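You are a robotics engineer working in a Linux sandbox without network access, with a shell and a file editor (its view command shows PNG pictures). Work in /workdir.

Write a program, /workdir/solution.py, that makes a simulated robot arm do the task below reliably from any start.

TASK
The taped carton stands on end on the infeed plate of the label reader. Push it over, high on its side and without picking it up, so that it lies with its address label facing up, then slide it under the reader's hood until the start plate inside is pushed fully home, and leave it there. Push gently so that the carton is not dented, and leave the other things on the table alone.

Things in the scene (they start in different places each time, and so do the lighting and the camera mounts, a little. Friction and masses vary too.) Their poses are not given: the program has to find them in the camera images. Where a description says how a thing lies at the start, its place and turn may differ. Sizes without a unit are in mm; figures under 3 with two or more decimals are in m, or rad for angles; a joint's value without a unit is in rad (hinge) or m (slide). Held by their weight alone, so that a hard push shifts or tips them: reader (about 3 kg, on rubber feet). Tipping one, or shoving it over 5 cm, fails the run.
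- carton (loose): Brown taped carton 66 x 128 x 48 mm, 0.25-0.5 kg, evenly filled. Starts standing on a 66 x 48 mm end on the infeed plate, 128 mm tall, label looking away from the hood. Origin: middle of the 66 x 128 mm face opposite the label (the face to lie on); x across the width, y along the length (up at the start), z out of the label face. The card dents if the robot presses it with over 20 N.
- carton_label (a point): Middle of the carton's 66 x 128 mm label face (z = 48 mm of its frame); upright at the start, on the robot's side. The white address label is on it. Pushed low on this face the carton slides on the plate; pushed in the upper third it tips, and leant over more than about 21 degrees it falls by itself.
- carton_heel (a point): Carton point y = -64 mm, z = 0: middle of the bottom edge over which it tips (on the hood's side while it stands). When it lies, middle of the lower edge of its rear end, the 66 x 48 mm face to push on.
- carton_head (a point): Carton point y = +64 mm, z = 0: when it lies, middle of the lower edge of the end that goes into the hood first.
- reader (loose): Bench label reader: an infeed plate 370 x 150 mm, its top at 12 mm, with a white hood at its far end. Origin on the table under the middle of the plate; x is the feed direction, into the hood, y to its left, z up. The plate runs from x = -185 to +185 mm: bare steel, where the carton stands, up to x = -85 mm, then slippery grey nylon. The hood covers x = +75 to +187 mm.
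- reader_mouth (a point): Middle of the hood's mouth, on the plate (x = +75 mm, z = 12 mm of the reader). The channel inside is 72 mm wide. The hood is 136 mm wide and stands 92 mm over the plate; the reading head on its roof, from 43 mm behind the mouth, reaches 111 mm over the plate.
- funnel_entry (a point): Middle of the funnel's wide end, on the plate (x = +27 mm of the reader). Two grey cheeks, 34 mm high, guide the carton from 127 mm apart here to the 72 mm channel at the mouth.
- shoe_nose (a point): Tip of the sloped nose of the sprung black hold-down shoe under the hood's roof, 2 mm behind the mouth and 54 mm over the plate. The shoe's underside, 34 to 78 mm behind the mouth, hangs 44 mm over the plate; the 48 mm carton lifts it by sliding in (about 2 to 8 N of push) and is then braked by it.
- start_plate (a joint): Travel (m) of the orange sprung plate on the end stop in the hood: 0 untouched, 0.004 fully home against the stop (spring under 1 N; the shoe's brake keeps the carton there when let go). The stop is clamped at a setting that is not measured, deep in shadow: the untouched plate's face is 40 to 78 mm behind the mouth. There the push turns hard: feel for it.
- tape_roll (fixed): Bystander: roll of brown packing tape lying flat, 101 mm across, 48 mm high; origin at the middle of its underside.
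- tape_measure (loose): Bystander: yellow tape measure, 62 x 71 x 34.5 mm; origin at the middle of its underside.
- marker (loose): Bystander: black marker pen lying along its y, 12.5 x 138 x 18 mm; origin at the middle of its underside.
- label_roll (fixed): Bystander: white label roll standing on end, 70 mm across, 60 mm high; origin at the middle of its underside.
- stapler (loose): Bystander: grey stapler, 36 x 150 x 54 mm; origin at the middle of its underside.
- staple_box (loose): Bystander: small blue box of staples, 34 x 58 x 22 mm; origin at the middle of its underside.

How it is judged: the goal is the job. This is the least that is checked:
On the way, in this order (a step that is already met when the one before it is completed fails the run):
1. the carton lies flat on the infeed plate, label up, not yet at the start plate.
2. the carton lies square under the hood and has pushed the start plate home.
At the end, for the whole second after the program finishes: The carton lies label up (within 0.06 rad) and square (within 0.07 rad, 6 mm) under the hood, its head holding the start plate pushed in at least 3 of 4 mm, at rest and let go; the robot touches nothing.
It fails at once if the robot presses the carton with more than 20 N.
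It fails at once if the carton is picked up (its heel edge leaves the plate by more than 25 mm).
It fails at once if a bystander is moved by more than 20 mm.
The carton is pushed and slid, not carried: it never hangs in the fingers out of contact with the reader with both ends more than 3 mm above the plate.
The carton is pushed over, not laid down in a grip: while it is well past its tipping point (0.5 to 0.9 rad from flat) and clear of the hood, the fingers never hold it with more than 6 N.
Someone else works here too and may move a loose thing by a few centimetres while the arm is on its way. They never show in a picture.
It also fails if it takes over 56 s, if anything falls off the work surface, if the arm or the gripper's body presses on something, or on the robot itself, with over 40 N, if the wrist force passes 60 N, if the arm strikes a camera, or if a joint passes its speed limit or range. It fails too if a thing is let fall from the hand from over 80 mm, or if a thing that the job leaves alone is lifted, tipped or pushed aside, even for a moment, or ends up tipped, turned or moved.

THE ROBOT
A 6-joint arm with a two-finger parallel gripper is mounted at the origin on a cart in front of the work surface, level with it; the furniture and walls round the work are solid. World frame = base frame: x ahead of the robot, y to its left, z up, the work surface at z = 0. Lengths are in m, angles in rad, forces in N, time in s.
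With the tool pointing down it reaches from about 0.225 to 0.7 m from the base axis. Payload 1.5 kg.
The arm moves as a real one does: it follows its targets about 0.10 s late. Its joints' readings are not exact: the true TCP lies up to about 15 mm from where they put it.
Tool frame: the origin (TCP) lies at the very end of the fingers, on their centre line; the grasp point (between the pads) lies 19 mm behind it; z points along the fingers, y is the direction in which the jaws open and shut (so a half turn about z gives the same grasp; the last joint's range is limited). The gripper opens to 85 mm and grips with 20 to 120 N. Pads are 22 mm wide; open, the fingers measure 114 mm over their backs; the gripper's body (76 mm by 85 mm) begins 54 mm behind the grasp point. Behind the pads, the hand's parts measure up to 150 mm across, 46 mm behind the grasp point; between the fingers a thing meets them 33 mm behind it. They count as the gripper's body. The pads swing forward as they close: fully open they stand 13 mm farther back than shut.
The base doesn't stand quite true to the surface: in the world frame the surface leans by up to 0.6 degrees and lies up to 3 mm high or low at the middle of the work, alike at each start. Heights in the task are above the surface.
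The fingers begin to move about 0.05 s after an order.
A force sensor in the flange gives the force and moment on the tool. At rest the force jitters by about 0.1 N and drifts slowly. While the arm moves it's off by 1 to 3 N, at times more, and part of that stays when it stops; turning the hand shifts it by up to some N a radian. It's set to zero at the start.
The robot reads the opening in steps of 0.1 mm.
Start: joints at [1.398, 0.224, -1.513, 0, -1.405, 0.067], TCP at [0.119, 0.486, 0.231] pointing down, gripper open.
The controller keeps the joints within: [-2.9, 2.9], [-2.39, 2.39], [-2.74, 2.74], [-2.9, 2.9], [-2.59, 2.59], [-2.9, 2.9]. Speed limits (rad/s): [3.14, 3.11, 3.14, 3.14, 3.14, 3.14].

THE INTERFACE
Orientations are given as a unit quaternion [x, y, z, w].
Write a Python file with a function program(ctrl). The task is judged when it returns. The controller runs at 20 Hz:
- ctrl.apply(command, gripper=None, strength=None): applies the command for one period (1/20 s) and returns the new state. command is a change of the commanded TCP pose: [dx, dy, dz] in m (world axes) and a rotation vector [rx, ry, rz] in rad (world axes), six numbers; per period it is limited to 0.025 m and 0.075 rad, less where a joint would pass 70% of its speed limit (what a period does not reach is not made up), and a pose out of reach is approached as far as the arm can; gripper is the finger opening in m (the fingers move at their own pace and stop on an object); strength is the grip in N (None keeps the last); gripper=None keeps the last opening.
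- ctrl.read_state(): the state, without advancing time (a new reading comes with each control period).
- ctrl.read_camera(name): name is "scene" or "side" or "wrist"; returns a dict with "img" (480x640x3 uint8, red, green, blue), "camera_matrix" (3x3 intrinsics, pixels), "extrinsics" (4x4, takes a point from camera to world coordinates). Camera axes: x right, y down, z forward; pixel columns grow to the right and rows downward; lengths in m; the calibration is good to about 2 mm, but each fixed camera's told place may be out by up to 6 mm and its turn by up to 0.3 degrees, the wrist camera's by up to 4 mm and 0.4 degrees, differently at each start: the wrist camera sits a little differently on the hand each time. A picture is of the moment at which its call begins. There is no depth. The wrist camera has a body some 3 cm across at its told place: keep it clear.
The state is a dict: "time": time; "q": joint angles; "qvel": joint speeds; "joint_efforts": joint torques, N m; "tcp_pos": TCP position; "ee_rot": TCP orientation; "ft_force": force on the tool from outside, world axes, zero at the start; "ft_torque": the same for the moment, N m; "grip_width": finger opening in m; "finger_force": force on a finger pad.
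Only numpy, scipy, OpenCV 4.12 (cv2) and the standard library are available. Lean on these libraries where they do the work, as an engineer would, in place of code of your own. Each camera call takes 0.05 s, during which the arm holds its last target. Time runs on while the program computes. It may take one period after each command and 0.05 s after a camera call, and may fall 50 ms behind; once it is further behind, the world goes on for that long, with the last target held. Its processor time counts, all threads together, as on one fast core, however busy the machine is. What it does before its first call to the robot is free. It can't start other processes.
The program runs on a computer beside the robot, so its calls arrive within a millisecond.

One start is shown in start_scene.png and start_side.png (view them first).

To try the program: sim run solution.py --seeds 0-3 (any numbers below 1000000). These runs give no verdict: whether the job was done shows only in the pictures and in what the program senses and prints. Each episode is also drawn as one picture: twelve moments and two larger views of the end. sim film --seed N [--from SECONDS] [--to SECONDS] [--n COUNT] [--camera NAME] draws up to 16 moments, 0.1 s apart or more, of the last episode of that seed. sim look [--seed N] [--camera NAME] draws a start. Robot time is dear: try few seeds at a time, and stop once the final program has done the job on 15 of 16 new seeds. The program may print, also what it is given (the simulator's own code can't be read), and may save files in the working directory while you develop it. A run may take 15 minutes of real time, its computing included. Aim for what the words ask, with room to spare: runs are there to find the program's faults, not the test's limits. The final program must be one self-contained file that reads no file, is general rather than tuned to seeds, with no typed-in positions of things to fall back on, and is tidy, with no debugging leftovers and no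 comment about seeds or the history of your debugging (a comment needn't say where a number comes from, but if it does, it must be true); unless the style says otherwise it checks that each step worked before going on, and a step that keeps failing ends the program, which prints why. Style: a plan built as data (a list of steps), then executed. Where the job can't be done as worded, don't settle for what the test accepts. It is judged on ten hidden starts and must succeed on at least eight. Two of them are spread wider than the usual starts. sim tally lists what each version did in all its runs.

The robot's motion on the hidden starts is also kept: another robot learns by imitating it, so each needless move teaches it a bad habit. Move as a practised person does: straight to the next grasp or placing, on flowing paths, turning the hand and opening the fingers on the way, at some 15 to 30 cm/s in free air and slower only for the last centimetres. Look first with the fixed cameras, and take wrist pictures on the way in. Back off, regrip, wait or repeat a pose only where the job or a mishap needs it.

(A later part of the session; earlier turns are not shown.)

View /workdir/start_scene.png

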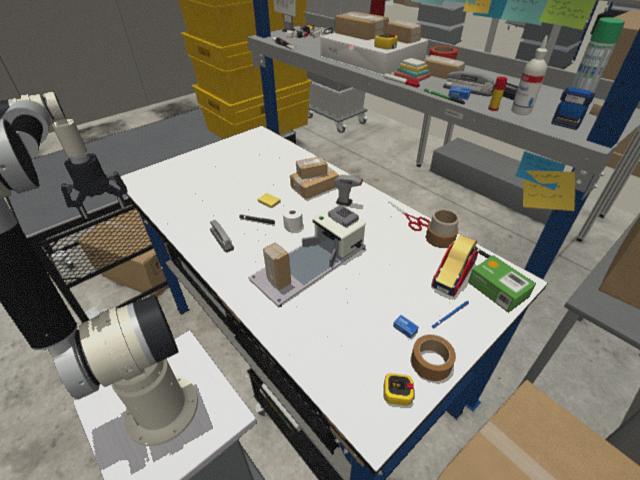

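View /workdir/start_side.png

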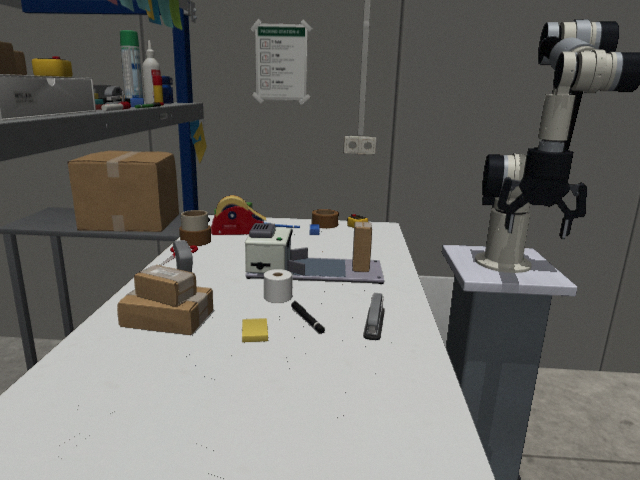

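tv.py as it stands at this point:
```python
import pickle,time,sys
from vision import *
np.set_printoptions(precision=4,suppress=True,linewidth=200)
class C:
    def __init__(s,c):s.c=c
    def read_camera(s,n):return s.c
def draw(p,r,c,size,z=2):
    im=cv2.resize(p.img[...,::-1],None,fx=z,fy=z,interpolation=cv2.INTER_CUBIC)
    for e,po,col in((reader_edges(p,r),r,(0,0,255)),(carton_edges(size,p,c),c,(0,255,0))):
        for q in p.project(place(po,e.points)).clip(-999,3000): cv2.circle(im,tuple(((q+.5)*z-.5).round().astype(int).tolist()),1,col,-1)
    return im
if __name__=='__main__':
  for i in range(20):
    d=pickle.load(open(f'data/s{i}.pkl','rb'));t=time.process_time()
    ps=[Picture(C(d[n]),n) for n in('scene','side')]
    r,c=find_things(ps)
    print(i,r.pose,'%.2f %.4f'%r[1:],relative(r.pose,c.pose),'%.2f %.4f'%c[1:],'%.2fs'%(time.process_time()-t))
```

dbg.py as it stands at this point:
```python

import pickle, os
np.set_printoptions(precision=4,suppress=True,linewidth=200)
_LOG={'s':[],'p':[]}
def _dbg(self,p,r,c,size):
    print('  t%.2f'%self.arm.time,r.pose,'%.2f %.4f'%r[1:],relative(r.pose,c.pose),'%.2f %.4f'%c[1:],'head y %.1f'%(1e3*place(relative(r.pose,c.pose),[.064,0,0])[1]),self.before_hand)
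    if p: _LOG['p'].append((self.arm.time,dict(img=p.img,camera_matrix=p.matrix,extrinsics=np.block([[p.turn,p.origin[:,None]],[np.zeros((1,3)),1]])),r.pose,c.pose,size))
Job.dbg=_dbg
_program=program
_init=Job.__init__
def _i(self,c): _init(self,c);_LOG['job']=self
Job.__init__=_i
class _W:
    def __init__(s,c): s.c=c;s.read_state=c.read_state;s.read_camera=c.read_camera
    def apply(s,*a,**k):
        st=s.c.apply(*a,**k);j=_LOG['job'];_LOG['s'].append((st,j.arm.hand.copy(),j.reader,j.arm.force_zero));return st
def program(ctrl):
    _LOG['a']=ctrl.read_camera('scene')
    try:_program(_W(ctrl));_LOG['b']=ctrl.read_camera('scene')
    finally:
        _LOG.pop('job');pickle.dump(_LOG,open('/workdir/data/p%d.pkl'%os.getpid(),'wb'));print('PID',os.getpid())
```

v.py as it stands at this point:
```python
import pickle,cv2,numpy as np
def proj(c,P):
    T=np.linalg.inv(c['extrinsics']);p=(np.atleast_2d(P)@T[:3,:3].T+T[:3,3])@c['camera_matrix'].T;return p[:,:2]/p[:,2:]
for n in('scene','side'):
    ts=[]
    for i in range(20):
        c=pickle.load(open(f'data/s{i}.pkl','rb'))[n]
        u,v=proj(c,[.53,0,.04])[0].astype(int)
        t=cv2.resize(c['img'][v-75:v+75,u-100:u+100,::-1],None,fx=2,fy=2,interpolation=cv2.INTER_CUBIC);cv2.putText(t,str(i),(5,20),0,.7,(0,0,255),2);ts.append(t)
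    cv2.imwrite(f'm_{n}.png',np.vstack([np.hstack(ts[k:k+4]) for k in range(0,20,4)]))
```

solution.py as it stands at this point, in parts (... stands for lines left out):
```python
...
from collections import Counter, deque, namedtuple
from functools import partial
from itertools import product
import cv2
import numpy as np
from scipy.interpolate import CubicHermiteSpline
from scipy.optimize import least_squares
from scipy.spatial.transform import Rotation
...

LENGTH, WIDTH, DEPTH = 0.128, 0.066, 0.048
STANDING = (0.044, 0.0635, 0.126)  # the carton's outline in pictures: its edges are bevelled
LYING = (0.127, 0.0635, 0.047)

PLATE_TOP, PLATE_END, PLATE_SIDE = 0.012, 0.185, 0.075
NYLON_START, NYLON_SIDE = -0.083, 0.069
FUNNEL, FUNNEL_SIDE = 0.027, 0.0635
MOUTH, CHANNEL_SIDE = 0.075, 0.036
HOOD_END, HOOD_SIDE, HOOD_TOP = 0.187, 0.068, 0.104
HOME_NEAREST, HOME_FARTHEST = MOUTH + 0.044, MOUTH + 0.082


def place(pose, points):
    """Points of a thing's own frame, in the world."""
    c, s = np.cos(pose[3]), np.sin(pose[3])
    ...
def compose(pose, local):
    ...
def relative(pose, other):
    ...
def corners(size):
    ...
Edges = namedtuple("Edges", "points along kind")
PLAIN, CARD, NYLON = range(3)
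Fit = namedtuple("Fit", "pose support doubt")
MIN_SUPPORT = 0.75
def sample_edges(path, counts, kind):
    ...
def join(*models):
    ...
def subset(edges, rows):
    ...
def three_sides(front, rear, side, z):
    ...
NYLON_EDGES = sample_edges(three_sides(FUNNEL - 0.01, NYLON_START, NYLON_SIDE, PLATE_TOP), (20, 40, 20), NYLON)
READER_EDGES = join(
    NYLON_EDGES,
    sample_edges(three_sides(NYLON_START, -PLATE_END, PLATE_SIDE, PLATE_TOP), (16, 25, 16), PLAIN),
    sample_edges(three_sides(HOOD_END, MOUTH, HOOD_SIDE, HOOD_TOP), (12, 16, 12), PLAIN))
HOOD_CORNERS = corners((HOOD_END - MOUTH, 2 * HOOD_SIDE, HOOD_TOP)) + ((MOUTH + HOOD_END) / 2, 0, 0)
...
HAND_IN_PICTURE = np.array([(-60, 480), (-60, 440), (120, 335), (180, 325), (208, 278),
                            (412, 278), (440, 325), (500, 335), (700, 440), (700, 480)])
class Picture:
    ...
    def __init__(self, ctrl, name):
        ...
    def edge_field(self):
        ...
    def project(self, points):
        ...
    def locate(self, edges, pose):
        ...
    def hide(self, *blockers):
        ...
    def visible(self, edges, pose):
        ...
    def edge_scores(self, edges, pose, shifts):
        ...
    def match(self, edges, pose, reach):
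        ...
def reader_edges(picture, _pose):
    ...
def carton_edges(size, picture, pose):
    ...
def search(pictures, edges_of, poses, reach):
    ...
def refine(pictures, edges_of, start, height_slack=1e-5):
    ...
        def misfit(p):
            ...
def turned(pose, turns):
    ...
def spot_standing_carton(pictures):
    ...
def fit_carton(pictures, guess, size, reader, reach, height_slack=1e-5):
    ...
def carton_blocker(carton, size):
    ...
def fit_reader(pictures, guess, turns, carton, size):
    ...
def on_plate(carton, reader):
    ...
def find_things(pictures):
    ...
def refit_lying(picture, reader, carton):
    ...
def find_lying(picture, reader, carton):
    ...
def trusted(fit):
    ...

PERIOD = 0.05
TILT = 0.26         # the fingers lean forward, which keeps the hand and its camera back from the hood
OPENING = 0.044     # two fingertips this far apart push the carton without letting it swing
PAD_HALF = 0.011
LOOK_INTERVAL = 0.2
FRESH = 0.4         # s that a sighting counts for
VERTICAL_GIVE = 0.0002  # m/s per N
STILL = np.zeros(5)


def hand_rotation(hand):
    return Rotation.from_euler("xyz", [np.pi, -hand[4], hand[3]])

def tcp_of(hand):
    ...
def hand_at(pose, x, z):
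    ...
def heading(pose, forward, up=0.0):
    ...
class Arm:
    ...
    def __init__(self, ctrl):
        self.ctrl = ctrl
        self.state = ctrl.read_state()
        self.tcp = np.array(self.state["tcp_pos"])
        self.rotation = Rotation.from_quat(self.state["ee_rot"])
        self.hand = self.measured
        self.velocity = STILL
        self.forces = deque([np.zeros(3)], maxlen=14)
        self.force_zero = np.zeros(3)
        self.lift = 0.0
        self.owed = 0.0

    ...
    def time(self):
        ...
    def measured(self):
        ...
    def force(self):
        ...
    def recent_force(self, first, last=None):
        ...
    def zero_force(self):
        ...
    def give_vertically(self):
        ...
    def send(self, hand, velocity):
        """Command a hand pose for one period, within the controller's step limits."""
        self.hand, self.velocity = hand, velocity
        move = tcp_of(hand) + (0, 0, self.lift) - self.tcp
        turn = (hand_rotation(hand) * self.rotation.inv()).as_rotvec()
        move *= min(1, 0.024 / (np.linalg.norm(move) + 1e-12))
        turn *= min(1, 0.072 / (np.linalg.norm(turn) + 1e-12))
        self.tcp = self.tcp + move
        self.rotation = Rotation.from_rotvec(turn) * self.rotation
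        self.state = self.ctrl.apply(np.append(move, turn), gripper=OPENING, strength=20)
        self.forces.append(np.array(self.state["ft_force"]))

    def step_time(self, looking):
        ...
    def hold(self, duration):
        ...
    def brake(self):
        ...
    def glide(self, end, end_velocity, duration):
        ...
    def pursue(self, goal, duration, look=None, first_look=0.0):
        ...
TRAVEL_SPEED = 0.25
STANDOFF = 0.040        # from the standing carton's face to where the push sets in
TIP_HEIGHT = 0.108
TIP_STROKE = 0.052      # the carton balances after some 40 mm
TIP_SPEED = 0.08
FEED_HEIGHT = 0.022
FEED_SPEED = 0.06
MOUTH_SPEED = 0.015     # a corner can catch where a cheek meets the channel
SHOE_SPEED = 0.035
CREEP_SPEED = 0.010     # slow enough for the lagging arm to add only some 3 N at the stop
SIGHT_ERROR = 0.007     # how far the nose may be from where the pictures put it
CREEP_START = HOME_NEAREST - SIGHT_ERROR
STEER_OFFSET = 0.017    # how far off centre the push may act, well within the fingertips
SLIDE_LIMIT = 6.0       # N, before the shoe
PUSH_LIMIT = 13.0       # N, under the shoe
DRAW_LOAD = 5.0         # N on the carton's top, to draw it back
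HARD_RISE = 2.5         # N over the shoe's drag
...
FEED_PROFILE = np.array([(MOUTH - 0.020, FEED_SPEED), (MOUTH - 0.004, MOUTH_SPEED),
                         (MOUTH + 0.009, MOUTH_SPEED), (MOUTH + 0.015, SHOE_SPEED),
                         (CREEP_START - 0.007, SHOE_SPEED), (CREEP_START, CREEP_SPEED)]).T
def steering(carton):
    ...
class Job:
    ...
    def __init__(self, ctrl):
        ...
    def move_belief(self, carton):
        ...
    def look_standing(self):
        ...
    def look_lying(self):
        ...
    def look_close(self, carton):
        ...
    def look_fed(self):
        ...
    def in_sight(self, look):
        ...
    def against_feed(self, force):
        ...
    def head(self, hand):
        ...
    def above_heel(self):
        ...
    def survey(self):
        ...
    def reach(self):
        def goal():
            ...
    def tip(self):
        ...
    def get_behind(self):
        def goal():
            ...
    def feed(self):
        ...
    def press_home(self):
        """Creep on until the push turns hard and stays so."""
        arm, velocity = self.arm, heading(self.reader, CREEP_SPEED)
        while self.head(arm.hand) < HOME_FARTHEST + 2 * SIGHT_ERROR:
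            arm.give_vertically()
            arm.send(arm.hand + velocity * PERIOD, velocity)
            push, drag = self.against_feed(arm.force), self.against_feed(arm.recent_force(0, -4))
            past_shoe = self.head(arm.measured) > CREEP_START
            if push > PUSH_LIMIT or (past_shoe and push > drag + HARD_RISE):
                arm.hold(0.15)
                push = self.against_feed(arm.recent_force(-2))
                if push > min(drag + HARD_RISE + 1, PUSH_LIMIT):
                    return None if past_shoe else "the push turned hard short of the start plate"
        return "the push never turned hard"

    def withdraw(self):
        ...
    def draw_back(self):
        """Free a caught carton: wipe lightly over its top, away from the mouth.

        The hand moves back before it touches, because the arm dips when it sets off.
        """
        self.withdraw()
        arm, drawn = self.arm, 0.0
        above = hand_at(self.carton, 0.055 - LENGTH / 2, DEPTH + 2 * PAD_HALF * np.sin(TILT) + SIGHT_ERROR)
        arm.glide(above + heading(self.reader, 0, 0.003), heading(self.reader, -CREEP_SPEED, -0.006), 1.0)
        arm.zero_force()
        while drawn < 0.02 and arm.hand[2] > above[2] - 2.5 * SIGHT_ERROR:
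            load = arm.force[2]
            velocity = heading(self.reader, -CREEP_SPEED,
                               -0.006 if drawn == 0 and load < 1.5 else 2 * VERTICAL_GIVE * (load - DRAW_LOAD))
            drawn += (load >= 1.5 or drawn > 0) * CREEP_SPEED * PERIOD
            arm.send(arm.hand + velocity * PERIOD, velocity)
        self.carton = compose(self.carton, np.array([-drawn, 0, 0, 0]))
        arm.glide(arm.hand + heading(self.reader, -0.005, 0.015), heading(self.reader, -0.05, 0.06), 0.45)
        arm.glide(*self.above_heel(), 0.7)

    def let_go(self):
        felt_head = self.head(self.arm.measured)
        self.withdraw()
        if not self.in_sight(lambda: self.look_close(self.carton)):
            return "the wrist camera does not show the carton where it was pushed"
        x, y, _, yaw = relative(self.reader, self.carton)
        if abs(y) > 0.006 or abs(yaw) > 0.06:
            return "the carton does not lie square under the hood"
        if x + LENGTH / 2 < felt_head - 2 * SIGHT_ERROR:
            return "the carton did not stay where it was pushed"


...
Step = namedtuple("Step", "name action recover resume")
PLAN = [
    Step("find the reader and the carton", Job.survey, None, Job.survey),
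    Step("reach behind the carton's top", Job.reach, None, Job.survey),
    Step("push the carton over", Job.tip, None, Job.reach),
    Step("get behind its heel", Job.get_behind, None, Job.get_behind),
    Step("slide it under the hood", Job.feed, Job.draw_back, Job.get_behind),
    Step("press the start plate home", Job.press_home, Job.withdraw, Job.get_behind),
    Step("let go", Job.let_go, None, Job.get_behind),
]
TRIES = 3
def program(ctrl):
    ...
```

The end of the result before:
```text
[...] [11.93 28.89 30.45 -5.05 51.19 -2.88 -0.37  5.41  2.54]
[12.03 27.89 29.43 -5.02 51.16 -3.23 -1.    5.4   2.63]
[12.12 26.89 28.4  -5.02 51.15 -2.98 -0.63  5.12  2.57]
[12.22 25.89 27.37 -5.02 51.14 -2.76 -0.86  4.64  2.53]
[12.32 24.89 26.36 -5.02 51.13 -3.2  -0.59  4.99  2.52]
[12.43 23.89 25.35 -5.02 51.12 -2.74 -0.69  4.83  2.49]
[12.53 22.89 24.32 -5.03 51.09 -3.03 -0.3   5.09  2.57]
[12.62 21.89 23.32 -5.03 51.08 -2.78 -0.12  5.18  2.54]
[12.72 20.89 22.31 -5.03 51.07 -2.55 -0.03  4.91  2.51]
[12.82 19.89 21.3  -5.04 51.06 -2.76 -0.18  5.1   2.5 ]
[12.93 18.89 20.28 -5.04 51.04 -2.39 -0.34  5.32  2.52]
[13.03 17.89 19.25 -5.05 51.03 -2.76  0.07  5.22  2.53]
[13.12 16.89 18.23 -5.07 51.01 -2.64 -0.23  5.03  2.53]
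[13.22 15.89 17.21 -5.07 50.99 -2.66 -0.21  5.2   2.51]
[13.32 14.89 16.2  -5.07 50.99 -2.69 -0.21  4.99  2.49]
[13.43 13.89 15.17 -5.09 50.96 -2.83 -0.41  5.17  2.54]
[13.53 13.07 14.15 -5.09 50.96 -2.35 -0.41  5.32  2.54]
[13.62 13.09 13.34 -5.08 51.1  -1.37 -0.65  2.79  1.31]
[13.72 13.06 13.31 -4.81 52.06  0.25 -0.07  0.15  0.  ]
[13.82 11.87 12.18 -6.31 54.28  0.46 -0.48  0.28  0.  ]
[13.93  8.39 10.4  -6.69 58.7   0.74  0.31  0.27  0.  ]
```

```bash
cd /workdir; python3 - <<'E'
import re
s=open('motion.py').read()
s=re.sub(r" +self\.dbg\(.*\n","",s)
s=s.replace("gripper=OPENING,","gripper=self.opening,").replace("        self.lift = 0.0\n","        self.opening = OPENING\n        self.lift = 0.0\n")
a=s.index("        arm, drawn = self.arm, 0.0");b=s.index("    def let_go(")
s=s[:a]+'''        arm, drawn = self.arm, 0.0
        arm.opening = 0.004  # drawn by its middle, the carton does not turn
        touching = hand_at(self.carton, 0.055 - LENGTH / 2, DEPTH + 2 * PAD_HALF * np.sin(TILT))
        sinking = heading(self.reader, -CREEP_SPEED, -0.006)
        arm.glide(touching + heading(self.reader, 0, SIGHT_ERROR + 0.004), sinking, 1.0)
        arm.zero_force()
        while arm.force[2] < 1.5 and arm.hand[2] > touching[2] - SIGHT_ERROR:
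            arm.send(arm.hand + sinking * PERIOD, sinking)
        while drawn < 0.022:
            velocity = heading(self.reader, -CREEP_SPEED, 2 * VERTICAL_GIVE * (arm.force[2] - DRAW_LOAD))
            arm.send(arm.hand + velocity * PERIOD, velocity)
            drawn += CREEP_SPEED * PERIOD
        self.carton = compose(self.carton, np.array([-drawn, 0, 0, 0]))
        arm.glide(arm.hand + heading(self.reader, -0.005, 0.015), heading(self.reader, -0.05, 0.06), 0.45)
        arm.opening = OPENING
        arm.glide(*self.above_heel(), 0.7)

'''+s[b:]
s=s.replace('''                if push > min(drag + HARD_RISE + 1, PUSH_LIMIT):
                    return None if past_shoe else "the push turned hard short of the start plate"
''','''                if push > min(drag + HARD_RISE + 1, PUSH_LIMIT):
                    depth = self.head(arm.measured) - MOUTH
                    print(f"The push rose from {drag:.1f} to {push:.1f} N, {1000 * depth:.0f} mm behind the mouth.")
                    return None if past_shoe else "the push turned hard short of the start plate"
''')
s=s.replace("FUNNEL, FUNNEL_SIDE","FUNNEL")
open('motion.py','w').write(s)
s=open('vision.py').read()
s=s.replace("FUNNEL, FUNNEL_SIDE = 0.027, 0.0635\nMOUTH, CHANNEL_SIDE = 0.075, 0.036\n","FUNNEL, MOUTH = 0.027, 0.075\n")
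open('vision.py','w').write(s)
s=open('dbg.py').read()
a=s.index("def _dbg");b=s.index("_program=program")
open('dbg.py','w').write(s[:a]+s[b:])
E
cat vision.py motion.py > solution.py; cat solution.py
python3 - <<'E'
import pickle,numpy as np
np.set_printoptions(precision=3,suppress=True,linewidth=200)
L=pickle.load(open('data/r15.pkl','rb'))['s'];t=np.array([s[0]['time'] for s in L]);p=np.array([s[0]['tcp_pos'] for s in L])
v=np.linalg.norm(np.diff(p,axis=0),axis=1)/np.diff(t);print((v[:130]*100).round().astype(int));print(p[:115:5]);q=np.array([s[0]['q'] for s in L]);print(q.min(0),q.max(0))
E
```

```text
"""Push a standing carton over and slide it under the label reader's hood until it is home.

Poses of things are (x, y, z, yaw): for the reader its origin, for the carton the middle of
its underside, with x along the feed. They are found by fitting the things' edges to pictures.
"""
from collections import Counter, deque, namedtuple
from functools import partial
from itertools import product

import cv2
import numpy as np
from scipy.interpolate import CubicHermiteSpline
from scipy.optimize import least_squares
from scipy.spatial.transform import Rotation

cv2.setNumThreads(1)

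# ---------------------------------------------------------------- the things (m)

LENGTH, WIDTH, DEPTH = 0.128, 0.066, 0.048
STANDING = (0.044, 0.0635, 0.126)  # the carton's outline in pictures: its edges are bevelled
LYING = (0.127, 0.0635, 0.047)

PLATE_TOP, PLATE_END, PLATE_SIDE = 0.012, 0.185, 0.075
NYLON_START, NYLON_SIDE = -0.083, 0.069
FUNNEL, MOUTH = 0.027, 0.075
HOOD_END, HOOD_SIDE, HOOD_TOP = 0.187, 0.068, 0.104
HOME_NEAREST, HOME_FARTHEST = MOUTH + 0.044, MOUTH + 0.082


def place(pose, points):
    """Points of a thing's own frame, in the world."""
    c, s = np.cos(pose[3]), np.sin(pose[3])
    return np.asarray(points) @ np.array([[c, s, 0], [-s, c, 0], [0, 0, 1]]) + pose[:3]


def compose(pose, local):
    """A pose given in a thing's own frame, in the world."""
    return np.append(place(pose, local[:3]), pose[3] + local[3])


def relative(pose, other):
    """A world pose in a thing's own frame."""
    return np.append(place(np.array([0, 0, 0, -pose[3]]), other[:3] - pose[:3]), other[3] - pose[3])


def corners(size):
    return np.array(list(product((-0.5, 0.5), (-0.5, 0.5), (0, 1)))) * size


# ---------------------------------------------------------------- seeing

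# Points on a thing's edges, with the edge's direction and kind at each. Card and nylon edges
# are redder on their left, seen from the camera; a plain edge is any step in brightness.
Edges = namedtuple("Edges", "points along kind")
PLAIN, CARD, NYLON = range(3)
Fit = namedtuple("Fit", "pose support doubt")
MIN_SUPPORT = 0.75


def sample_edges(path, counts, kind):
    """Edges along a path of 3-D points, with the given number of samples on each leg."""
    path = np.asarray(path)
    legs = np.diff(path, axis=0)
    points = np.concatenate([start + np.outer((np.arange(n) + 0.5) / n, leg)
                             for start, leg, n in zip(path, legs, counts)])
    along = np.repeat(legs / np.linalg.norm(legs, axis=1, keepdims=True), counts, axis=0)
    return Edges(points, along, np.full(len(points), kind))


def join(*models):
    return Edges(*map(np.concatenate, zip(*models)))


def subset(edges, rows):
    return Edges(*(column[rows] for column in edges))


def three_sides(front, rear, side, z):
    return [(front, -side, z), (rear, -side, z), (rear, side, z), (front, side, z)]


NYLON_EDGES = sample_edges(three_sides(FUNNEL - 0.01, NYLON_START, NYLON_SIDE, PLATE_TOP), (20, 40, 20), NYLON)
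READER_EDGES = join(
    NYLON_EDGES,
    sample_edges(three_sides(NYLON_START, -PLATE_END, PLATE_SIDE, PLATE_TOP), (16, 25, 16), PLAIN),
    sample_edges(three_sides(HOOD_END, MOUTH, HOOD_SIDE, HOOD_TOP), (12, 16, 12), PLAIN))
HOOD_CORNERS = corners((HOOD_END - MOUTH, 2 * HOOD_SIDE, HOOD_TOP)) + ((MOUTH + HOOD_END) / 2, 0, 0)

# Where the hand shows in the wrist camera's picture (pixels, with a margin).
HAND_IN_PICTURE = np.array([(-60, 480), (-60, 440), (120, 335), (180, 325), (208, 278),
                            (412, 278), (440, 325), (500, 335), (700, 440), (700, 480)])


class Picture:
    """A camera picture as two channels: log(red / blue), which shadows hardly change, and log brightness."""

    def __init__(self, ctrl, name):
        shot = ctrl.read_camera(name)
        self.on_wrist = name == "wrist"
        self.img = shot["img"]
        self.matrix = shot["camera_matrix"]
        self.turn, self.origin = shot["extrinsics"][:3, :3], shot["extrinsics"][:3, 3]
        red, green, blue = cv2.split(cv2.LUT(self.img, np.log(np.arange(256, dtype=np.float32) + 12)))
        self.channels = cv2.merge([np.clip(red - blue, -0.4, 0.3), 0.5 * green])
        self.scale = 0.25 if self.on_wrist else 1.0
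        self.field = self.edge_field()
        self.clear = self.clear_field = None

    def edge_field(self):
        """Blurred gradients of both channels, with strong and weak edges made alike."""
        small = cv2.resize(self.channels, None, fx=self.scale, fy=self.scale, interpolation=cv2.INTER_AREA)
        small = cv2.GaussianBlur(small, (0, 0), 1.2)
        gx, gy = (cv2.Sobel(small, cv2.CV_32F, dx, 1 - dx, scale=0.125) for dx in (1, 0))
        size = np.sqrt(gx * gx + gy * gy) + 0.015
        return cv2.merge([gx / size, gy / size])

    def project(self, points):
        p = (points - self.origin) @ (self.turn @ self.matrix.T)
        return p[..., :2] / np.maximum(p[..., 2:], 1e-3)

    def locate(self, edges, pose):
        """Pixels of the edge points, and the unit normals there, towards the edges' left."""
        pixels = self.project(place(pose, edges.points))
        step = self.project(place(pose, edges.points + 1e-3 * edges.along)) - pixels
        step /= np.linalg.norm(step, axis=1, keepdims=True) + 1e-9
        return pixels, np.column_stack([step[:, 1], -step[:, 0]])

    def hide(self, *blockers):
        """From now on ignore the picture's rim, the hand and the blockers (each a set of world corners)."""
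        self.clear = np.zeros(self.img.shape[:2], np.uint8)
        self.clear[6:-6, 6:-6] = 1
        if self.on_wrist:
            cv2.fillPoly(self.clear, [HAND_IN_PICTURE], 0)
        for blocker in blockers:
            hull = cv2.convexHull(np.clip(self.project(blocker), -3000, 3000).astype(np.int32))
            cv2.fillConvexPoly(self.clear, hull, 0)
        small = cv2.resize(self.clear, self.field.shape[1::-1], interpolation=cv2.INTER_NEAREST)
        self.clear_field = self.field * small[..., None]

    def visible(self, edges, pose):
        pixels = self.project(place(pose, edges.points)).astype(np.float32)
        return subset(edges, cv2.remap(self.clear, pixels[None], None, cv2.INTER_NEAREST)[0] > 0)

    def edge_scores(self, edges, pose, shifts):
        """For each shift of the pose, the summed evidence for the edges."""
        _, normals = self.locate(edges, pose)
        to_pixels = self.turn @ self.matrix.T
        points = ((place(pose, edges.points) - self.origin) @ to_pixels).astype(np.float32)
        moves = (shifts @ to_pixels).astype(np.float32)
        u, v, depth = (moves[:, k, None] + points[:, k] for k in range(3))
        zoom, offset = self.scale / np.maximum(depth, 1e-3), (self.scale - 1) / 2
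        g = cv2.remap(self.clear_field, u * zoom + offset, v * zoom + offset, cv2.INTER_NEAREST)
        nx, ny = normals.T.astype(np.float32)
        colour = g[..., 0] * nx + g[..., 2] * ny
        brightness = np.abs(g[..., 1] * nx + g[..., 3] * ny)
        return np.where(edges.kind == PLAIN, 0.6 * brightness, colour).sum(axis=1)

    def match(self, edges, pose, reach):
        """The edge points that have a picture edge within `reach` m, with its pixel and normal."""
        pixels, normals = self.locate(edges, pose)
        metre = self.matrix[0, 0] / np.linalg.norm(place(pose, edges.points).mean(axis=0) - self.origin)
        half = int(np.ceil(reach * metre)) + 2
        offsets = np.arange(-half, half + 1)
        strip = (pixels[:, None] + offsets[:, None] * normals[:, None]).astype(np.float32)
        profile = cv2.remap(self.channels, strip, None, cv2.INTER_LINEAR, borderMode=cv2.BORDER_REPLICATE)
        slope = np.gradient(cv2.GaussianBlur(profile, (5, 1), 0.8), axis=1)
        plain, nylon = edges.kind == PLAIN, edges.kind == NYLON
        strength = np.where(plain[:, None], np.abs(slope).sum(axis=2), slope[..., 0])
        peak = np.zeros(strength.shape, bool)
        peak[:, 1:-1] = (strength[:, 1:-1] >= strength[:, :-2]) & (strength[:, 1:-1] > strength[:, 2:])
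        merit = peak * (strength > 0.006) * strength
        merit[plain] = np.minimum(merit[plain], 0.04)  # a shadow's edge must not outbid a faint one
        marked = merit[nylon] > 0.4 * merit[nylon].max(axis=1, keepdims=True)
        merit[nylon] *= marked & (marked.cumsum(axis=1) == 1)  # the innermost: the plate's rim looks alike
        merit *= np.exp(-0.5 * (offsets / half) ** 2)
        rows = np.flatnonzero(merit.max(axis=1) > 0)
        best = merit[rows].argmax(axis=1)
        before, at, after = (strength[rows, best + k] for k in (-1, 0, 1))
        shift = offsets[best] + 0.5 * (before - after) / (before - 2 * at + after)
        return subset(edges, rows), pixels[rows] + shift[:, None] * normals[rows], normals[rows]


def reader_edges(picture, _pose):
    """Seen from above the steel can be as bright as the table, so the wrist camera goes by the nylon."""
    return NYLON_EDGES if picture.on_wrist else READER_EDGES


def carton_edges(size, picture, pose):
    """The carton's silhouette in a picture."""
    box = corners(size)
    pixels = picture.project(place(pose, box)).astype(np.float32)
    ring = cv2.convexHull(pixels, clockwise=True, returnPoints=False)[:, 0]
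    ring = np.append(ring, ring[0])
    lengths = np.linalg.norm(np.diff(pixels[ring], axis=0), axis=1)
    counts = np.ceil(70 * lengths / lengths.sum()).astype(int)
    return sample_edges(box[ring], counts, CARD)


def search(pictures, edges_of, poses, reach):
    """The best match among the poses, each tried at every shift within `reach` on the table."""
    span = np.arange(-reach, reach + 0.002, 0.004)
    shifts = np.array(list(product(span, span, [0])))
    scores = np.array([sum(picture.edge_scores(edges_of(picture, pose), pose, shifts) for picture in pictures)
                       for pose in poses])
    scores -= 1.5 * np.linalg.norm(shifts, axis=1) / reach
    i, j = np.unravel_index(scores.argmax(), scores.shape)
    return poses[i] + np.append(shifts[j], 0)


def refine(pictures, edges_of, start, height_slack=1e-5):
    """Fit a pose to the nearest picture edges.

    The fit's support is the share of the visible edge points that lie on a picture edge, taken
    for the worse of the lengthwise and the crosswise edges. Its doubt says how poorly those
    points fix the place (m).
    """
    slack = np.array([0.02, 0.02, height_slack, 0.2])
    pose = start
    for reach in (0.010, 0.007, 0.004, 0.002):
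        models = [picture.visible(edges_of(picture, pose), pose) for picture in pictures]
        if min(len(edges.points) for edges in models) < 15:
            return Fit(start, 0.0, np.inf)
        matches = [picture.match(edges, pose, reach) for picture, edges in zip(pictures, models)]

        def misfit(p):
            gaps = [((picture.project(place(p, edges.points)) - pixels) * normals).sum(axis=1)
                    for picture, (edges, pixels, normals) in zip(pictures, matches)]
            return np.concatenate([*gaps, (p - start) / slack])

        result = least_squares(misfit, pose, loss="soft_l1", x_scale=slack, max_nfev=6)
        pose = result.x
    good = np.abs(result.fun[:-4]) < 3.0
    matched = np.abs(join(*(edges for edges, _, _ in matches)).along[good, :2]).sum(axis=0)
    shown = np.abs(join(*models).along[:, :2]).sum(axis=0)
    jacobian = result.jac[np.append(good, [True] * 4)]
    covariance = np.linalg.inv(jacobian.T @ jacobian)
    return Fit(pose, ((matched + 1) / (shown + 1)).min(), np.sqrt(np.trace(covariance[:3, :3])))


def turned(pose, turns):
    return [pose + (0, 0, 0, turn) for turn in turns]


def spot_standing_carton(pictures):
    """The place within the arm's reach where both fixed cameras show a brown column of the carton's height."""
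    x, y = np.meshgrid(np.arange(0.2, 0.75, 0.005), np.arange(-0.5, 0.5, 0.005))
    score = np.zeros(x.shape, np.float32)
    heights = PLATE_TOP + np.linspace(0, LENGTH, 8)
    for picture in pictures:
        hsv = cv2.cvtColor(cv2.blur(picture.img, (3, 3)), cv2.COLOR_RGB2HSV)
        brown = cv2.blur(cv2.inRange(hsv, (7, 45, 30), (23, 210, 255)), (11, 5))
        for z in heights:
            pixels = picture.project(np.dstack([x, y, np.full(x.shape, z)])).astype(np.float32)
            score += cv2.remap(brown, pixels, None, cv2.INTER_LINEAR)
    best = cv2.GaussianBlur(score, (0, 0), 2).argmax()
    return np.array([x.flat[best], y.flat[best], PLATE_TOP, np.arctan2(y.flat[best], x.flat[best])])


def fit_carton(pictures, guess, size, reader, reach, height_slack=1e-5):
    for picture in pictures:
        picture.hide(place(reader, HOOD_CORNERS))
    edges_of = partial(carton_edges, size)
    # The silhouette changes with the place, so a wide search is followed by a narrow one.
    rough = search(pictures, edges_of, turned(guess, np.linspace(-0.3, 0.3, 5)), reach)
    close = search(pictures, edges_of, turned(rough, np.linspace(-0.16, 0.16, 5)), 0.016)
    return refine(pictures, edges_of, close, height_slack)


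def carton_blocker(carton, size):
    return place(carton, corners(np.add(size, 0.004)))


def fit_reader(pictures, guess, turns, carton, size):
    """The reader's fit near a guess, which is also tried turned about the carton."""
    for picture in pictures:
        picture.hide(carton_blocker(carton, size))
    guesses = [compose(pose, relative(carton, guess)) for pose in turned(carton, turns)]
    return refine(pictures, reader_edges, search(pictures, reader_edges, guesses, 0.06), 0.01)


def on_plate(carton, reader):
    return np.array([carton[0], carton[1], reader[2] + PLATE_TOP, carton[3]])


def find_things(pictures):
    """Fits of the reader and the standing carton in the fixed cameras, with no earlier knowledge."""
    carton = spot_standing_carton(pictures)
    around_carton = compose(carton, np.array([(PLATE_END - NYLON_START) / 2, 0, -PLATE_TOP, 0]))
    reader = fit_reader(pictures, around_carton, np.arange(-1.3, 1.3, 0.05), carton, STANDING)
    carton[3] = reader.pose[3]
    return reader, fit_carton(pictures, on_plate(carton, reader.pose), STANDING, reader.pose, 0.02)


def refit_lying(picture, reader, carton):
    """The fit of the carton near a known pose; it has no support unless it lies on the plate."""
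    picture.hide(place(reader, HOOD_CORNERS))
    fit = refine([picture], partial(carton_edges, LYING), on_plate(carton, reader), 0.003)
    pose = on_plate(fit.pose, reader)
    return Fit(pose, fit.support if abs(fit.pose[2] - pose[2]) < 0.01 else 0.0, fit.doubt)


def find_lying(picture, reader, carton):
    """Fits of the reader and the lying carton in a wrist picture; either may be some centimetres out."""
    rough = fit_carton([picture], carton, LYING, reader, 0.06)
    reader_fit = fit_reader([picture], reader, np.linspace(-0.24, 0.24, 9), rough.pose, LYING)
    return reader_fit, refit_lying(picture, reader_fit.pose, rough.pose)


def trusted(fit):
    return fit.support > MIN_SUPPORT and fit.doubt < 0.002


# ---------------------------------------------------------------- moving
< truncated lines 315-414 >
...self.pursue(lambda: (end, end_velocity), duration)

    def pursue(self, goal, duration, look=None, first_look=0.0):
        """Like glide, to goal() -> (hand, velocity), which look() may change on the way."""
        left, next_look = duration, self.time + first_look
        end, end_velocity = goal()
        while left > 1e-6:
            looking = look is not None and self.time >= next_look - 1e-3
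            curve = CubicHermiteSpline([0, left], [self.hand, end], [self.velocity, end_velocity])
            step = self.step_time(looking)
            on_curve = min(step, left)
            self.send(curve(on_curve) + (step - on_curve) * end_velocity, curve(on_curve, 1))
            left -= step
            if looking:
                look()
                next_look = self.time + LOOK_INTERVAL
                before = end
                end, end_velocity = goal()
                jump = np.linalg.norm((end - before) * (1, 1, 1, 0.1, 0))
                if jump > 0.004:
                    left = max(left, np.sqrt(12 * jump))


# ---------------------------------------------------------------- the job

TRAVEL_SPEED = 0.25
STANDOFF = 0.040        # from the standing carton's face to where the push sets in
TIP_HEIGHT = 0.108
TIP_STROKE = 0.052      # the carton balances after some 40 mm
TIP_SPEED = 0.08
FEED_HEIGHT = 0.022
FEED_SPEED = 0.06
MOUTH_SPEED = 0.015     # a corner can catch where a cheek meets the channel
SHOE_SPEED = 0.035
CREEP_SPEED = 0.010     # slow enough for the lagging arm to add only some 3 N at the stop
SIGHT_ERROR = 0.007     # how far the nose may be from where the pictures put it
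CREEP_START = HOME_NEAREST - SIGHT_ERROR
STEER_OFFSET = 0.017    # how far off centre the push may act, well within the fingertips
SLIDE_LIMIT = 6.0       # N, before the shoe
PUSH_LIMIT = 13.0       # N, under the shoe
DRAW_LOAD = 5.0         # N on the carton's top, to draw it back
HARD_RISE = 2.5         # N over the shoe's drag

# The feed's speed against the place of the carton's head.
FEED_PROFILE = np.array([(MOUTH - 0.020, FEED_SPEED), (MOUTH - 0.004, MOUTH_SPEED),
                         (MOUTH + 0.009, MOUTH_SPEED), (MOUTH + 0.015, SHOE_SPEED),
                         (CREEP_START - 0.007, SHOE_SPEED), (CREEP_START, CREEP_SPEED)]).T


def steering(carton):
    """Sideways motion of the carton's head and heel per length of feed, for its pose in the reader.

    The head is aimed at the mouth and the heel follows. Where that would take a push from so far
    off centre that the carton swung on one fingertip, the heel swings outward first instead.
    """
    (x, head, _), (_, heel, _) = place(carton, [(LENGTH / 2, 0, 0), (-LENGTH / 2, 0, 0)])
    head_rate = np.clip(-head / max(MOUTH - 0.010 - x, 0.008), -0.7, 0.7)
    heel_rate = -heel / max(MOUTH + 0.028 - x, 0.008)
    turning = (LENGTH ** 2 + WIDTH ** 2) / 12 / LENGTH  # from the evenly spread friction under the carton
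    head_lever, heel_lever = LENGTH / 4 + turning, LENGTH / 4 - turning
    offset = head_lever * head_rate + heel_lever * heel_rate - (head - heel) / 2
    heel_rate -= (offset - np.clip(offset, -STEER_OFFSET, STEER_OFFSET)) / heel_lever
    return head_rate, np.clip(heel_rate, -0.6, 0.6)


class Job:
    """What is known of the things, and the actions. An action returns what went wrong, or None."""

    def __init__(self, ctrl):
        self.ctrl = ctrl
        self.arm = Arm(ctrl)
        self.reader = self.carton = None
        self.before_hand = None  # the carton's pose in the hand's frame while it is fed
        self.seen = -np.inf

    def move_belief(self, carton):
        """Take a new pose for the carton, and keep the reader's place relative to it."""
        self.reader = self.reader + np.append(carton[:3] - self.carton[:3], 0)
        self.carton = carton

    def look_standing(self):
        picture = Picture(self.ctrl, "wrist")
        carton = fit_carton([picture], self.carton, STANDING, self.reader, 0.06, height_slack=0.01)
        if trusted(carton):
            self.move_belief(carton.pose)
            self.seen = self.arm.time

    def look_lying(self):
        picture = Picture(self.ctrl, "wrist")
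        reader, carton = find_lying(picture, self.reader, self.carton)
        if trusted(reader) and trusted(carton):
            self.reader, self.carton, self.seen = reader.pose, carton.pose, self.arm.time

    def look_close(self, carton):
        """Refit both things near their known poses. Only their sides need be in view."""
        picture = Picture(self.ctrl, "wrist")
        picture.hide(carton_blocker(carton, LYING))
        reader = refine([picture], reader_edges, self.reader, 0.003)
        carton = refit_lying(picture, self.reader, carton)
        if min(reader.support, carton.support) > MIN_SUPPORT:
            sideways = relative(self.reader, reader.pose) * (0, 1, 0, 1)
            self.reader = compose(self.reader, sideways)
            self.carton, self.seen = carton.pose, self.arm.time

    def look_fed(self):
        hand = self.arm.measured[:4]
        self.carton = compose(hand, self.before_hand)
        self.look_close(self.carton)
        self.before_hand[[1, 3]] = relative(hand, self.carton)[[1, 3]]

    def in_sight(self, look):
        """Whether the poses are fresh; if they are not, stops for one more look."""
        if self.arm.time - self.seen > FRESH:
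            self.arm.brake()
            self.arm.hold(0.2)
            look()
        return self.arm.time - self.seen <= FRESH

    def against_feed(self, force):
        return -force @ heading(self.reader, 1)[:3]

    def head(self, hand):
        """The x of the carton's head in the reader while the hand pushes its heel."""
        return relative(self.reader, hand[:4])[0] + LENGTH

    def above_heel(self):
        """The hand and its velocity as it starts down behind the lying carton."""
        return hand_at(self.carton, -LENGTH / 2 - 0.022, 0.09), heading(self.carton, -0.02, -0.1)

    def survey(self):
        reader, carton = find_things([Picture(self.ctrl, name) for name in ("scene", "side")])
        if reader.support < 0.5 or carton.support < 0.3:
            return "the fixed cameras do not show the carton standing on the reader"
        self.reader = reader.pose
        self.carton = np.append(carton.pose[:3], reader.pose[3])  # too small in these views to show its turn

    def reach(self):
        def goal():
            return (hand_at(self.carton, -DEPTH / 2 - STANDOFF, TIP_HEIGHT + 0.018),
                    heading(self.carton, TIP_SPEED, -0.06))

        duration = 0.6 + np.linalg.norm(goal()[0][:3] - self.arm.hand[:3]) / TRAVEL_SPEED
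        self.arm.pursue(goal, duration, self.look_standing, first_look=duration - 0.6)
        if not self.in_sight(self.look_standing):
            return "the wrist camera does not show the carton standing on the plate"

    def tip(self):
        """Push the carton past its balance, rising with its face, and curl back as it falls."""
        arm, standing = self.arm, self.carton
        arm.glide(hand_at(standing, -DEPTH / 2, TIP_HEIGHT), heading(standing, TIP_SPEED, 0.02),
                  STANDOFF / TIP_SPEED)
        arm.glide(hand_at(standing, TIP_STROKE - DEPTH / 2, TIP_HEIGHT + 0.012), STILL,
                  1.4 * TIP_STROKE / TIP_SPEED)
        self.carton = compose(standing, np.array([(DEPTH + LENGTH) / 2, 0, 0, 0]))
        above_heel = self.above_heel()
        arm.pursue(lambda: above_heel, 0.575, self.look_lying, first_look=0.5)
        if not self.in_sight(self.look_lying):
            self.carton = compose(standing, np.array([TIP_STROKE / 2, 0, 0, 0]))
            return "the carton does not lie flat on the plate"

    def get_behind(self):
        def goal():
            return hand_at(self.carton, -LENGTH / 2 - 0.012, FEED_HEIGHT), heading(self.carton, FEED_SPEED)

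        self.arm.pursue(goal, 0.85, self.look_lying, first_look=LOOK_INTERVAL)
        if not self.in_sight(lambda: self.look_close(self.carton)):
            return "the wrist camera does not show the lying carton"

    def feed(self):
        """Steer the carton onto the reader's centre line, through the mouth and under the shoe."""
        arm = self.arm
        arm.zero_force()
        arm.glide(hand_at(self.carton, -LENGTH / 2, FEED_HEIGHT), heading(self.carton, FEED_SPEED), 0.2)
        self.before_hand = relative(arm.hand[:4], self.carton)
        next_look = arm.time + LOOK_INTERVAL
        while (head := self.head(arm.hand)) < CREEP_START:
            head_rate, heel_rate = steering(relative(self.reader, compose(arm.hand[:4], self.before_hand)))
            shift = place(self.reader * (0, 0, 0, 1), (1, heel_rate, 0))
            velocity = np.interp(head, *FEED_PROFILE) * np.append(shift, [(head_rate - heel_rate) / LENGTH, 0])
            looking = head < MOUTH - 0.003 and arm.time >= next_look - 1e-3
            arm.give_vertically()
            arm.send(arm.hand + velocity * arm.step_time(looking), velocity)
            if self.against_feed(arm.force) > (SLIDE_LIMIT if head < MOUTH + 0.012 else PUSH_LIMIT):
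                return "the carton jammed on its way into the hood"
            if looking:
                self.look_fed()
                next_look = arm.time + LOOK_INTERVAL

    def press_home(self):
        """Creep on until the push turns hard and stays so."""
        arm, velocity = self.arm, heading(self.reader, CREEP_SPEED)
        while self.head(arm.hand) < HOME_FARTHEST + 2 * SIGHT_ERROR:
            arm.give_vertically()
            arm.send(arm.hand + velocity * PERIOD, velocity)
            push, drag = self.against_feed(arm.force), self.against_feed(arm.recent_force(0, -4))
            past_shoe = self.head(arm.measured) > CREEP_START
            if push > PUSH_LIMIT or (past_shoe and push > drag + HARD_RISE):
                arm.hold(0.15)
                push = self.against_feed(arm.recent_force(-2))
                if push > min(drag + HARD_RISE + 1, PUSH_LIMIT):
                    depth = self.head(arm.measured) - MOUTH
                    print(f"The push rose from {drag:.1f} to {push:.1f} N, {1000 * depth:.0f} mm behind the mouth.")
                    return None if past_shoe else "the push turned hard short of the start plate"
        return "the push never turned hard"

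    def withdraw(self):
        """Back straight off the heel, then rise to where the camera sees it."""
        arm = self.arm
        self.carton = compose(arm.measured[:4], self.before_hand)
        away = arm.hand + heading(self.reader, -0.045, 0.05)
        arm.velocity = heading(self.reader, -0.03)
        arm.glide(arm.hand + heading(self.reader, -0.018, 0.003), heading(self.reader, -0.07, 0.03), 0.35)
        arm.glide(away, STILL, 0.65)
        arm.hold(0.1)
        self.look_close(self.carton)

    def draw_back(self):
        """Free a caught carton: wipe lightly over its top, away from the mouth.

        The hand moves back before it touches, because the arm dips when it sets off.
        """
        self.withdraw()
        arm, drawn = self.arm, 0.0
        arm.opening = 0.004  # drawn by its middle, the carton does not turn
        touching = hand_at(self.carton, 0.055 - LENGTH / 2, DEPTH + 2 * PAD_HALF * np.sin(TILT))
        sinking = heading(self.reader, -CREEP_SPEED, -0.006)
        arm.glide(touching + heading(self.reader, 0, SIGHT_ERROR + 0.004), sinking, 1.0)
        arm.zero_force()
        while arm.force[2] < 1.5 and arm.hand[2] > touching[2] - SIGHT_ERROR:
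            arm.send(arm.hand + sinking * PERIOD, sinking)
        while drawn < 0.022:
            velocity = heading(self.reader, -CREEP_SPEED, 2 * VERTICAL_GIVE * (arm.force[2] - DRAW_LOAD))
            arm.send(arm.hand + velocity * PERIOD, velocity)
            drawn += CREEP_SPEED * PERIOD
        self.carton = compose(self.carton, np.array([-drawn, 0, 0, 0]))
        arm.glide(arm.hand + heading(self.reader, -0.005, 0.015), heading(self.reader, -0.05, 0.06), 0.45)
        arm.opening = OPENING
        arm.glide(*self.above_heel(), 0.7)

    def let_go(self):
        felt_head = self.head(self.arm.measured)
        self.withdraw()
        if not self.in_sight(lambda: self.look_close(self.carton)):
            return "the wrist camera does not show the carton where it was pushed"
        x, y, _, yaw = relative(self.reader, self.carton)
        if abs(y) > 0.006 or abs(yaw) > 0.06:
            return "the carton does not lie square under the hood"
        if x + LENGTH / 2 < felt_head - 2 * SIGHT_ERROR:
            return "the carton did not stay where it was pushed"


# ---------------------------------------------------------------- the plan

# After a failed action: run `recover`, then go on from the step whose action is `resume`.
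Step = namedtuple("Step", "name action recover resume")

PLAN = [
    Step("find the reader and the carton", Job.survey, None, Job.survey),
    Step("reach behind the carton's top", Job.reach, None, Job.survey),
    Step("push the carton over", Job.tip, None, Job.reach),
    Step("get behind its heel", Job.get_behind, None, Job.get_behind),
    Step("slide it under the hood", Job.feed, Job.draw_back, Job.get_behind),
    Step("press the start plate home", Job.press_home, Job.withdraw, Job.get_behind),
    Step("let go", Job.let_go, None, Job.get_behind),
]
TRIES = 3


def program(ctrl):
    job = Job(ctrl)
    failures = Counter()
    index = 0
    while index < len(PLAN):
        step = PLAN[index]
        problem = step.action(job)
        if problem is None:
            index += 1
            continue
        print(f"Could not {step.name}: {problem}.")
        if step.recover is not None:
            step.recover(job)
        failures[step] += 1
        if failures[step] == TRIES:
            print(f"Giving up after {TRIES} tries.")
            return
        index = [other.action for other in PLAN].index(step.resume)
    print("The carton lies under the hood with the start plate home.")
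[ 0  1  3  5  7  9 10 12 13 14 16 17 18 19 20 21 21 22 23 23 24 24 25 25 25 25 26 26 25 25 25 25 25 20 24 24 22 17 21 21 19 14 16 15 12  5  2  3  4  4  4  3  2  6 11 11 11 10  9  9  8  8  8  8  9  9
  9  8  7  7  7  7  6  6  5  5  4  4  3  2  1  0  0  0  1  6  9  9  8  8  9  9  8  6 10 13 13 10 11 12 11  8  9  9  8  6  8  8  8  7  6  5  6  6  6  6  4  6  6  6  4  5  6  5  2  3  3  2  1  1]
[[0.119 0.485 0.231]
 [0.122 0.479 0.23 ]
 [0.136 0.455 0.226]
 [0.16  0.417 0.22 ]
 [0.19  0.372 0.211]
 [0.225 0.322 0.201]
 [0.262 0.272 0.189]
 [0.307 0.218 0.175]
 [0.349 0.174 0.158]
 [0.392 0.15  0.137]
 [0.393 0.153 0.142]
 [0.4   0.153 0.142]
 [0.419 0.147 0.128]
 [0.438 0.142 0.129]
 [0.458 0.138 0.134]
 [0.472 0.133 0.137]
 [0.481 0.131 0.139]
 [0.481 0.131 0.139]
 [0.465 0.134 0.126]
 [0.456 0.138 0.104]
 [0.455 0.139 0.068]
 [0.46  0.135 0.038]
 [0.478 0.131 0.039]]
[ 0.291 -0.237 -2.158 -0.272 -1.405  0.067] [ 1.398  0.55  -1.514  0.    -0.672  0.976]
```

```bash
cd /workdir; python3 - <<'E'
s=open('motion.py').read()
a=s.index("                before = end\n");b=s.index("\n\n# ---------------------------------------------------------------- the job")
s=s[:a]+'''                new_end, new_velocity = goal()
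                jump = np.linalg.norm((new_end - end) * (1, 1, 1, 0.1, 0))
                needed = np.sqrt(6 * jump / CORRECTION)
                if needed <= left or jump > 0.012:  # a small, late change is left to the next move
                    end, end_velocity, left = new_end, new_velocity, max(left, needed)
'''+s[b:]
s=s.replace("VERTICAL_GIVE = 0.0002  #","CORRECTION = 0.8    # m/s2 spent on following a goal that has moved\nVERTICAL_GIVE = 0.0002  #")
s=s.replace("maxlen=14","maxlen=8").replace("arm.recent_force(0, -4)","arm.recent_force(0, -3)")
a=s.index("        arm.glide(hand_at(self.carton, -LENGTH / 2, FEED_HEIGHT)");b=s.index("            arm.give_vertically()\n            arm.send(arm.hand + velocity * arm.step")
s=s[:a]+'''        self.before_hand = np.array([LENGTH / 2, 0, -FEED_HEIGHT, 0])
        x, _, _, yaw = relative(self.reader, self.carton)
        touch, next_look = x + LENGTH / 2, 0.0
        while (head := self.head(arm.hand)) < CREEP_START:
            pushed = relative(self.reader, compose(arm.hand[:4], self.before_hand))
            head_rate, heel_rate = steering(pushed) if head >= touch else (yaw, yaw)
            rates = np.append(place(self.reader * (0, 0, 0, 1), (1, heel_rate, 0)),
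                              [(head_rate - heel_rate) / LENGTH, 0])
            velocity = np.interp(max(head, touch), *FEED_PROFILE) * rates
            looking = touch + 0.012 < head < MOUTH - 0.003 and arm.time >= next_look - 1e-3
'''+s[b:]
s=s.replace("past_shoe = self.head(arm.measured) > CREEP_START","past_shoe = self.head(arm.measured) > HOME_NEAREST - 0.005")
a=s.index("    def let_go(");b=s.index("        x, y, _, yaw = relative(self.reader, self.carton)\n        if abs(y)")
s=s[:a]+'''    def confirm(self):
        self.look_close(self.carton)
        if not self.in_sight(lambda: self.look_close(self.carton)):
            return "the wrist camera does not show the carton where it was pushed"
'''+s[b:]
s=s.replace('''        if x + LENGTH / 2 < felt_head - 2 * SIGHT_ERROR:
            return "the carton did not stay where it was pushed"''','''        if x + LENGTH / 2 < HOME_NEAREST - 0.004:
            return "the carton lies short of the start plate"''')
s=s.replace('''        arm.hold(0.1)
        self.look_close(self.carton)

    def draw_back''','''        arm.hold(0.1)

    def draw_back''').replace('''        self.withdraw()
        arm, drawn''','''        self.withdraw()
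        self.look_close(self.carton)
        arm, drawn''')
s=s.replace("def look_close(self, carton):","def look_close(self):").replace("carton_blocker(carton, LYING))\n        reader","carton_blocker(self.carton, LYING))\n        reader").replace("refit_lying(picture, self.reader, carton)","refit_lying(picture, self.reader, self.carton)").replace("lambda: self.look_close(self.carton)","self.look_close").replace("self.look_close(self.carton)","self.look_close()")
s=s.replace('''Job.withdraw, Job.get_behind),
    Step("let go", Job.let_go, None, Job.get_behind),''','''Job.withdraw, None),
    Step("let go", Job.withdraw, None, None),
    Step("confirm that it lies home", Job.confirm, None, Job.confirm),''')
s=s.replace("whose action is `resume`.","whose action is `resume` (None: stop).")
s=s.replace('''        if failures[step] == TRIES:
            print(f"Giving up after {TRIES} tries.")''','''        if step.resume is None or failures[step] == TRIES:
            print(f"Giving up after try {failures[step]}.")''')
open('motion.py','w').write(s)
s=open('vision.py').read()
s=s.replace("        self.channels = cv2.merge([np.clip(red - blue, -0.4, 0.3), 0.5 * green])","        tint = np.median((red - blue)[::8, ::8])\n        self.channels = cv2.merge([np.clip(red - blue - tint, -0.4, 0.3), 0.5 * green])")
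s=s.replace('''        hsv = cv2.cvtColor(cv2.blur(picture.img, (3, 3)), cv2.COLOR_RGB2HSV)
        brown = cv2.blur(cv2.inRange(hsv, (7, 45, 30), (23, 210, 255)), (11, 5))
''','''        hsv = cv2.cvtColor(cv2.blur(picture.img, (3, 3)), cv2.COLOR_RGB2HSV)
        brown = cv2.inRange(hsv, (4, 0, 20), (26, 220, 255)) * (picture.channels[..., 0] > 0.14)
        brown = cv2.blur(brown, (11, 5))
''')
open('vision.py','w').write(s)
E
cat vision.py motion.py > solution.py
cat > tt.py <<'E'
from tv import *
rng=np.random.default_rng(0)
G=[(1,1,1),(1.1,1,.85),(.88,1,1.12),(.5,.5,.5),(1.25,1.25,1.25),(.95,1.08,.95)]
mod=lambda c,g:dict(c,img=np.clip(c['img']*np.array(g)+rng.normal(0,2,c['img'].shape)*(g!=G[0]),0,255).astype('u1'))
for i in range(20):
    d=pickle.load(open(f'data/s{i}.pkl','rb'));o=''
    for g in G:
        r,c=find_things([Picture(C(mod(d[n],g)),n) for n in('scene','side')])
        if g==G[0]:r0,c0=r.pose,c.pose
        e=max(np.abs(r.pose-r0)[:3].max(),np.abs(c.pose-c0)[:3].max());o+=' %.2f/%.2f/%2.0f%s'%(r.support,c.support,e*1e3,'!!' if e>.015 or r.support<.5 or c.support<.3 else '  ')
    o+=' | '
    P=pickle.load(open(f'data/r{i}.pkl','rb'))['p'];st=[p for p in P if p[4]==STANDING][2:4];ly=[p for p in P if p[4]==LYING][:1]
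    for g in G:
        for t,c,r,ca,size in st+ly:
            p=Picture(C(mod(c,g)),'wrist');gu=ca+[.008,-.008,.003,.05]
            fs=[fit_carton([p],gu,STANDING,r,.06,.01)] if size==STANDING else find_lying(p,r+[.008,-.008,.002,.03],gu)
            o+='.' if all(map(trusted,fs)) and (size==STANDING or np.abs(fs[0].pose-r)[:3].max()<.003) else '-'
        o+=' '
    print(i,o)
E
OMP_NUM_THREADS=1 OPENBLAS_NUM_THREADS=1 python3 tt.py
```

```text
0  0.99/0.93/ 0   0.99/0.93/ 0   0.99/0.93/ 1   0.99/0.93/ 0   0.97/0.90/ 0   0.99/0.93/ 0   | .. .. .. .- .. .. 
1  0.99/0.94/ 0   0.98/0.94/ 0   0.99/0.94/ 0   1.00/0.91/ 0   0.96/0.94/ 0   0.98/0.97/ 0   | .. .- .- .- .. .. 
2  0.98/1.00/ 0   0.99/1.00/ 0   0.99/1.00/ 1   1.00/1.00/ 1   0.98/1.00/ 0   0.99/1.00/ 0   | ... ... ... ..- ... ... 
3  0.98/1.00/ 0   0.99/1.00/ 0   0.99/1.00/ 0   0.99/1.00/ 0   0.94/1.00/ 0   0.80/0.63/257!! | ... ... ... ..- ... ... 
4  0.99/0.86/ 0   0.99/0.83/ 1   0.73/0.51/397!! 1.00/0.86/ 1   0.99/0.86/ 1   0.57/0.60/396!! | ... ... ... ..- ... ... 
5  0.98/1.00/ 0   0.99/1.00/ 0   0.99/1.00/ 0   1.00/1.00/ 1   0.98/1.00/ 0   0.99/1.00/ 0   | ... ... ... ..- ... ... 
6  0.98/0.97/ 0   1.00/0.97/ 0   0.98/0.97/ 0   0.98/1.00/ 0   0.94/0.97/ 1   0.78/0.46/328!! | ... ... -.. ..- ... ... 
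7  0.98/1.00/ 0   0.99/1.00/ 0   0.75/0.54/387!! 1.00/0.97/ 0   0.96/1.00/ 1   0.71/0.54/383!! | ... ... ... ..- ... ... 
8  0.98/0.84/ 0   0.98/0.81/ 0   0.78/0.49/420!! 0.98/0.88/ 1   0.91/0.81/ 0   0.80/0.57/419!! | ... ..- ..- ..- ... ..- 
9  0.99/1.00/ 0   1.00/1.00/ 0   0.99/1.00/ 0   0.99/1.00/ 0   0.96/1.00/ 0   0.59/0.31/319!! | ... ..- ..- ..- ... ..- 
10  0.99/1.00/ 0   0.96/1.00/ 1   0.84/0.55/392!! 0.98/1.00/ 1   0.97/1.00/ 3   0.83/0.61/391!! | ... ..- ..- ..- ... ..- 
11  0.71/0.82/ 0   0.88/0.91/ 1   0.83/0.94/ 0   0.92/0.71/12   0.80/0.40/16!! 0.79/0.55/485!! | ... ... ..- ..- ... ..- 
12  0.98/1.00/ 0   0.96/1.00/ 0   0.97/1.00/ 1   0.99/1.00/ 0   0.96/1.00/ 1   0.64/0.57/494!! | ... ... ... ..- ... ... 
13  1.00/0.83/ 0   1.00/0.83/ 0   1.00/0.83/ 0   0.99/0.83/ 1   0.98/0.83/ 0   0.65/0.43/389!! | ... ... ... ..- ... ... 
14  0.92/1.00/ 0   0.98/0.97/ 1   0.97/1.00/ 0   0.98/1.00/ 1   0.95/0.97/ 1   0.96/1.00/ 0   | ..- ..- ..- ..- ..- ..- 
15  0.96/1.00/ 0   0.99/1.00/ 0   0.99/0.97/ 0   1.00/0.97/ 1   0.96/1.00/ 0   0.98/0.97/ 1   | ... ... ..- ..- ... ... 
16  0.96/1.00/ 0   0.97/1.00/ 0   0.99/1.00/ 0   1.00/0.97/ 1   0.95/1.00/ 0   0.98/1.00/ 0   | ... ... ... ..- ... ... 
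17  0.96/1.00/ 0   0.98/1.00/ 1   0.98/1.00/ 0   0.99/1.00/ 2   0.96/1.00/ 1   0.98/1.00/ 0   | ... ... ... ..- ... ... 
18  0.99/0.77/ 0   1.00/0.74/ 0   0.98/0.77/ 1   0.99/0.77/ 1   0.96/0.74/ 0   0.98/0.77/ 0   | ... ..- ..- ..- ... ... 
19  0.87/0.70/ 0   0.90/0.76/ 1   0.92/0.76/ 1   0.98/0.85/ 3   0.88/0.68/ 6   0.98/0.88/ 2   | ... ... ... ..- ... ...
```

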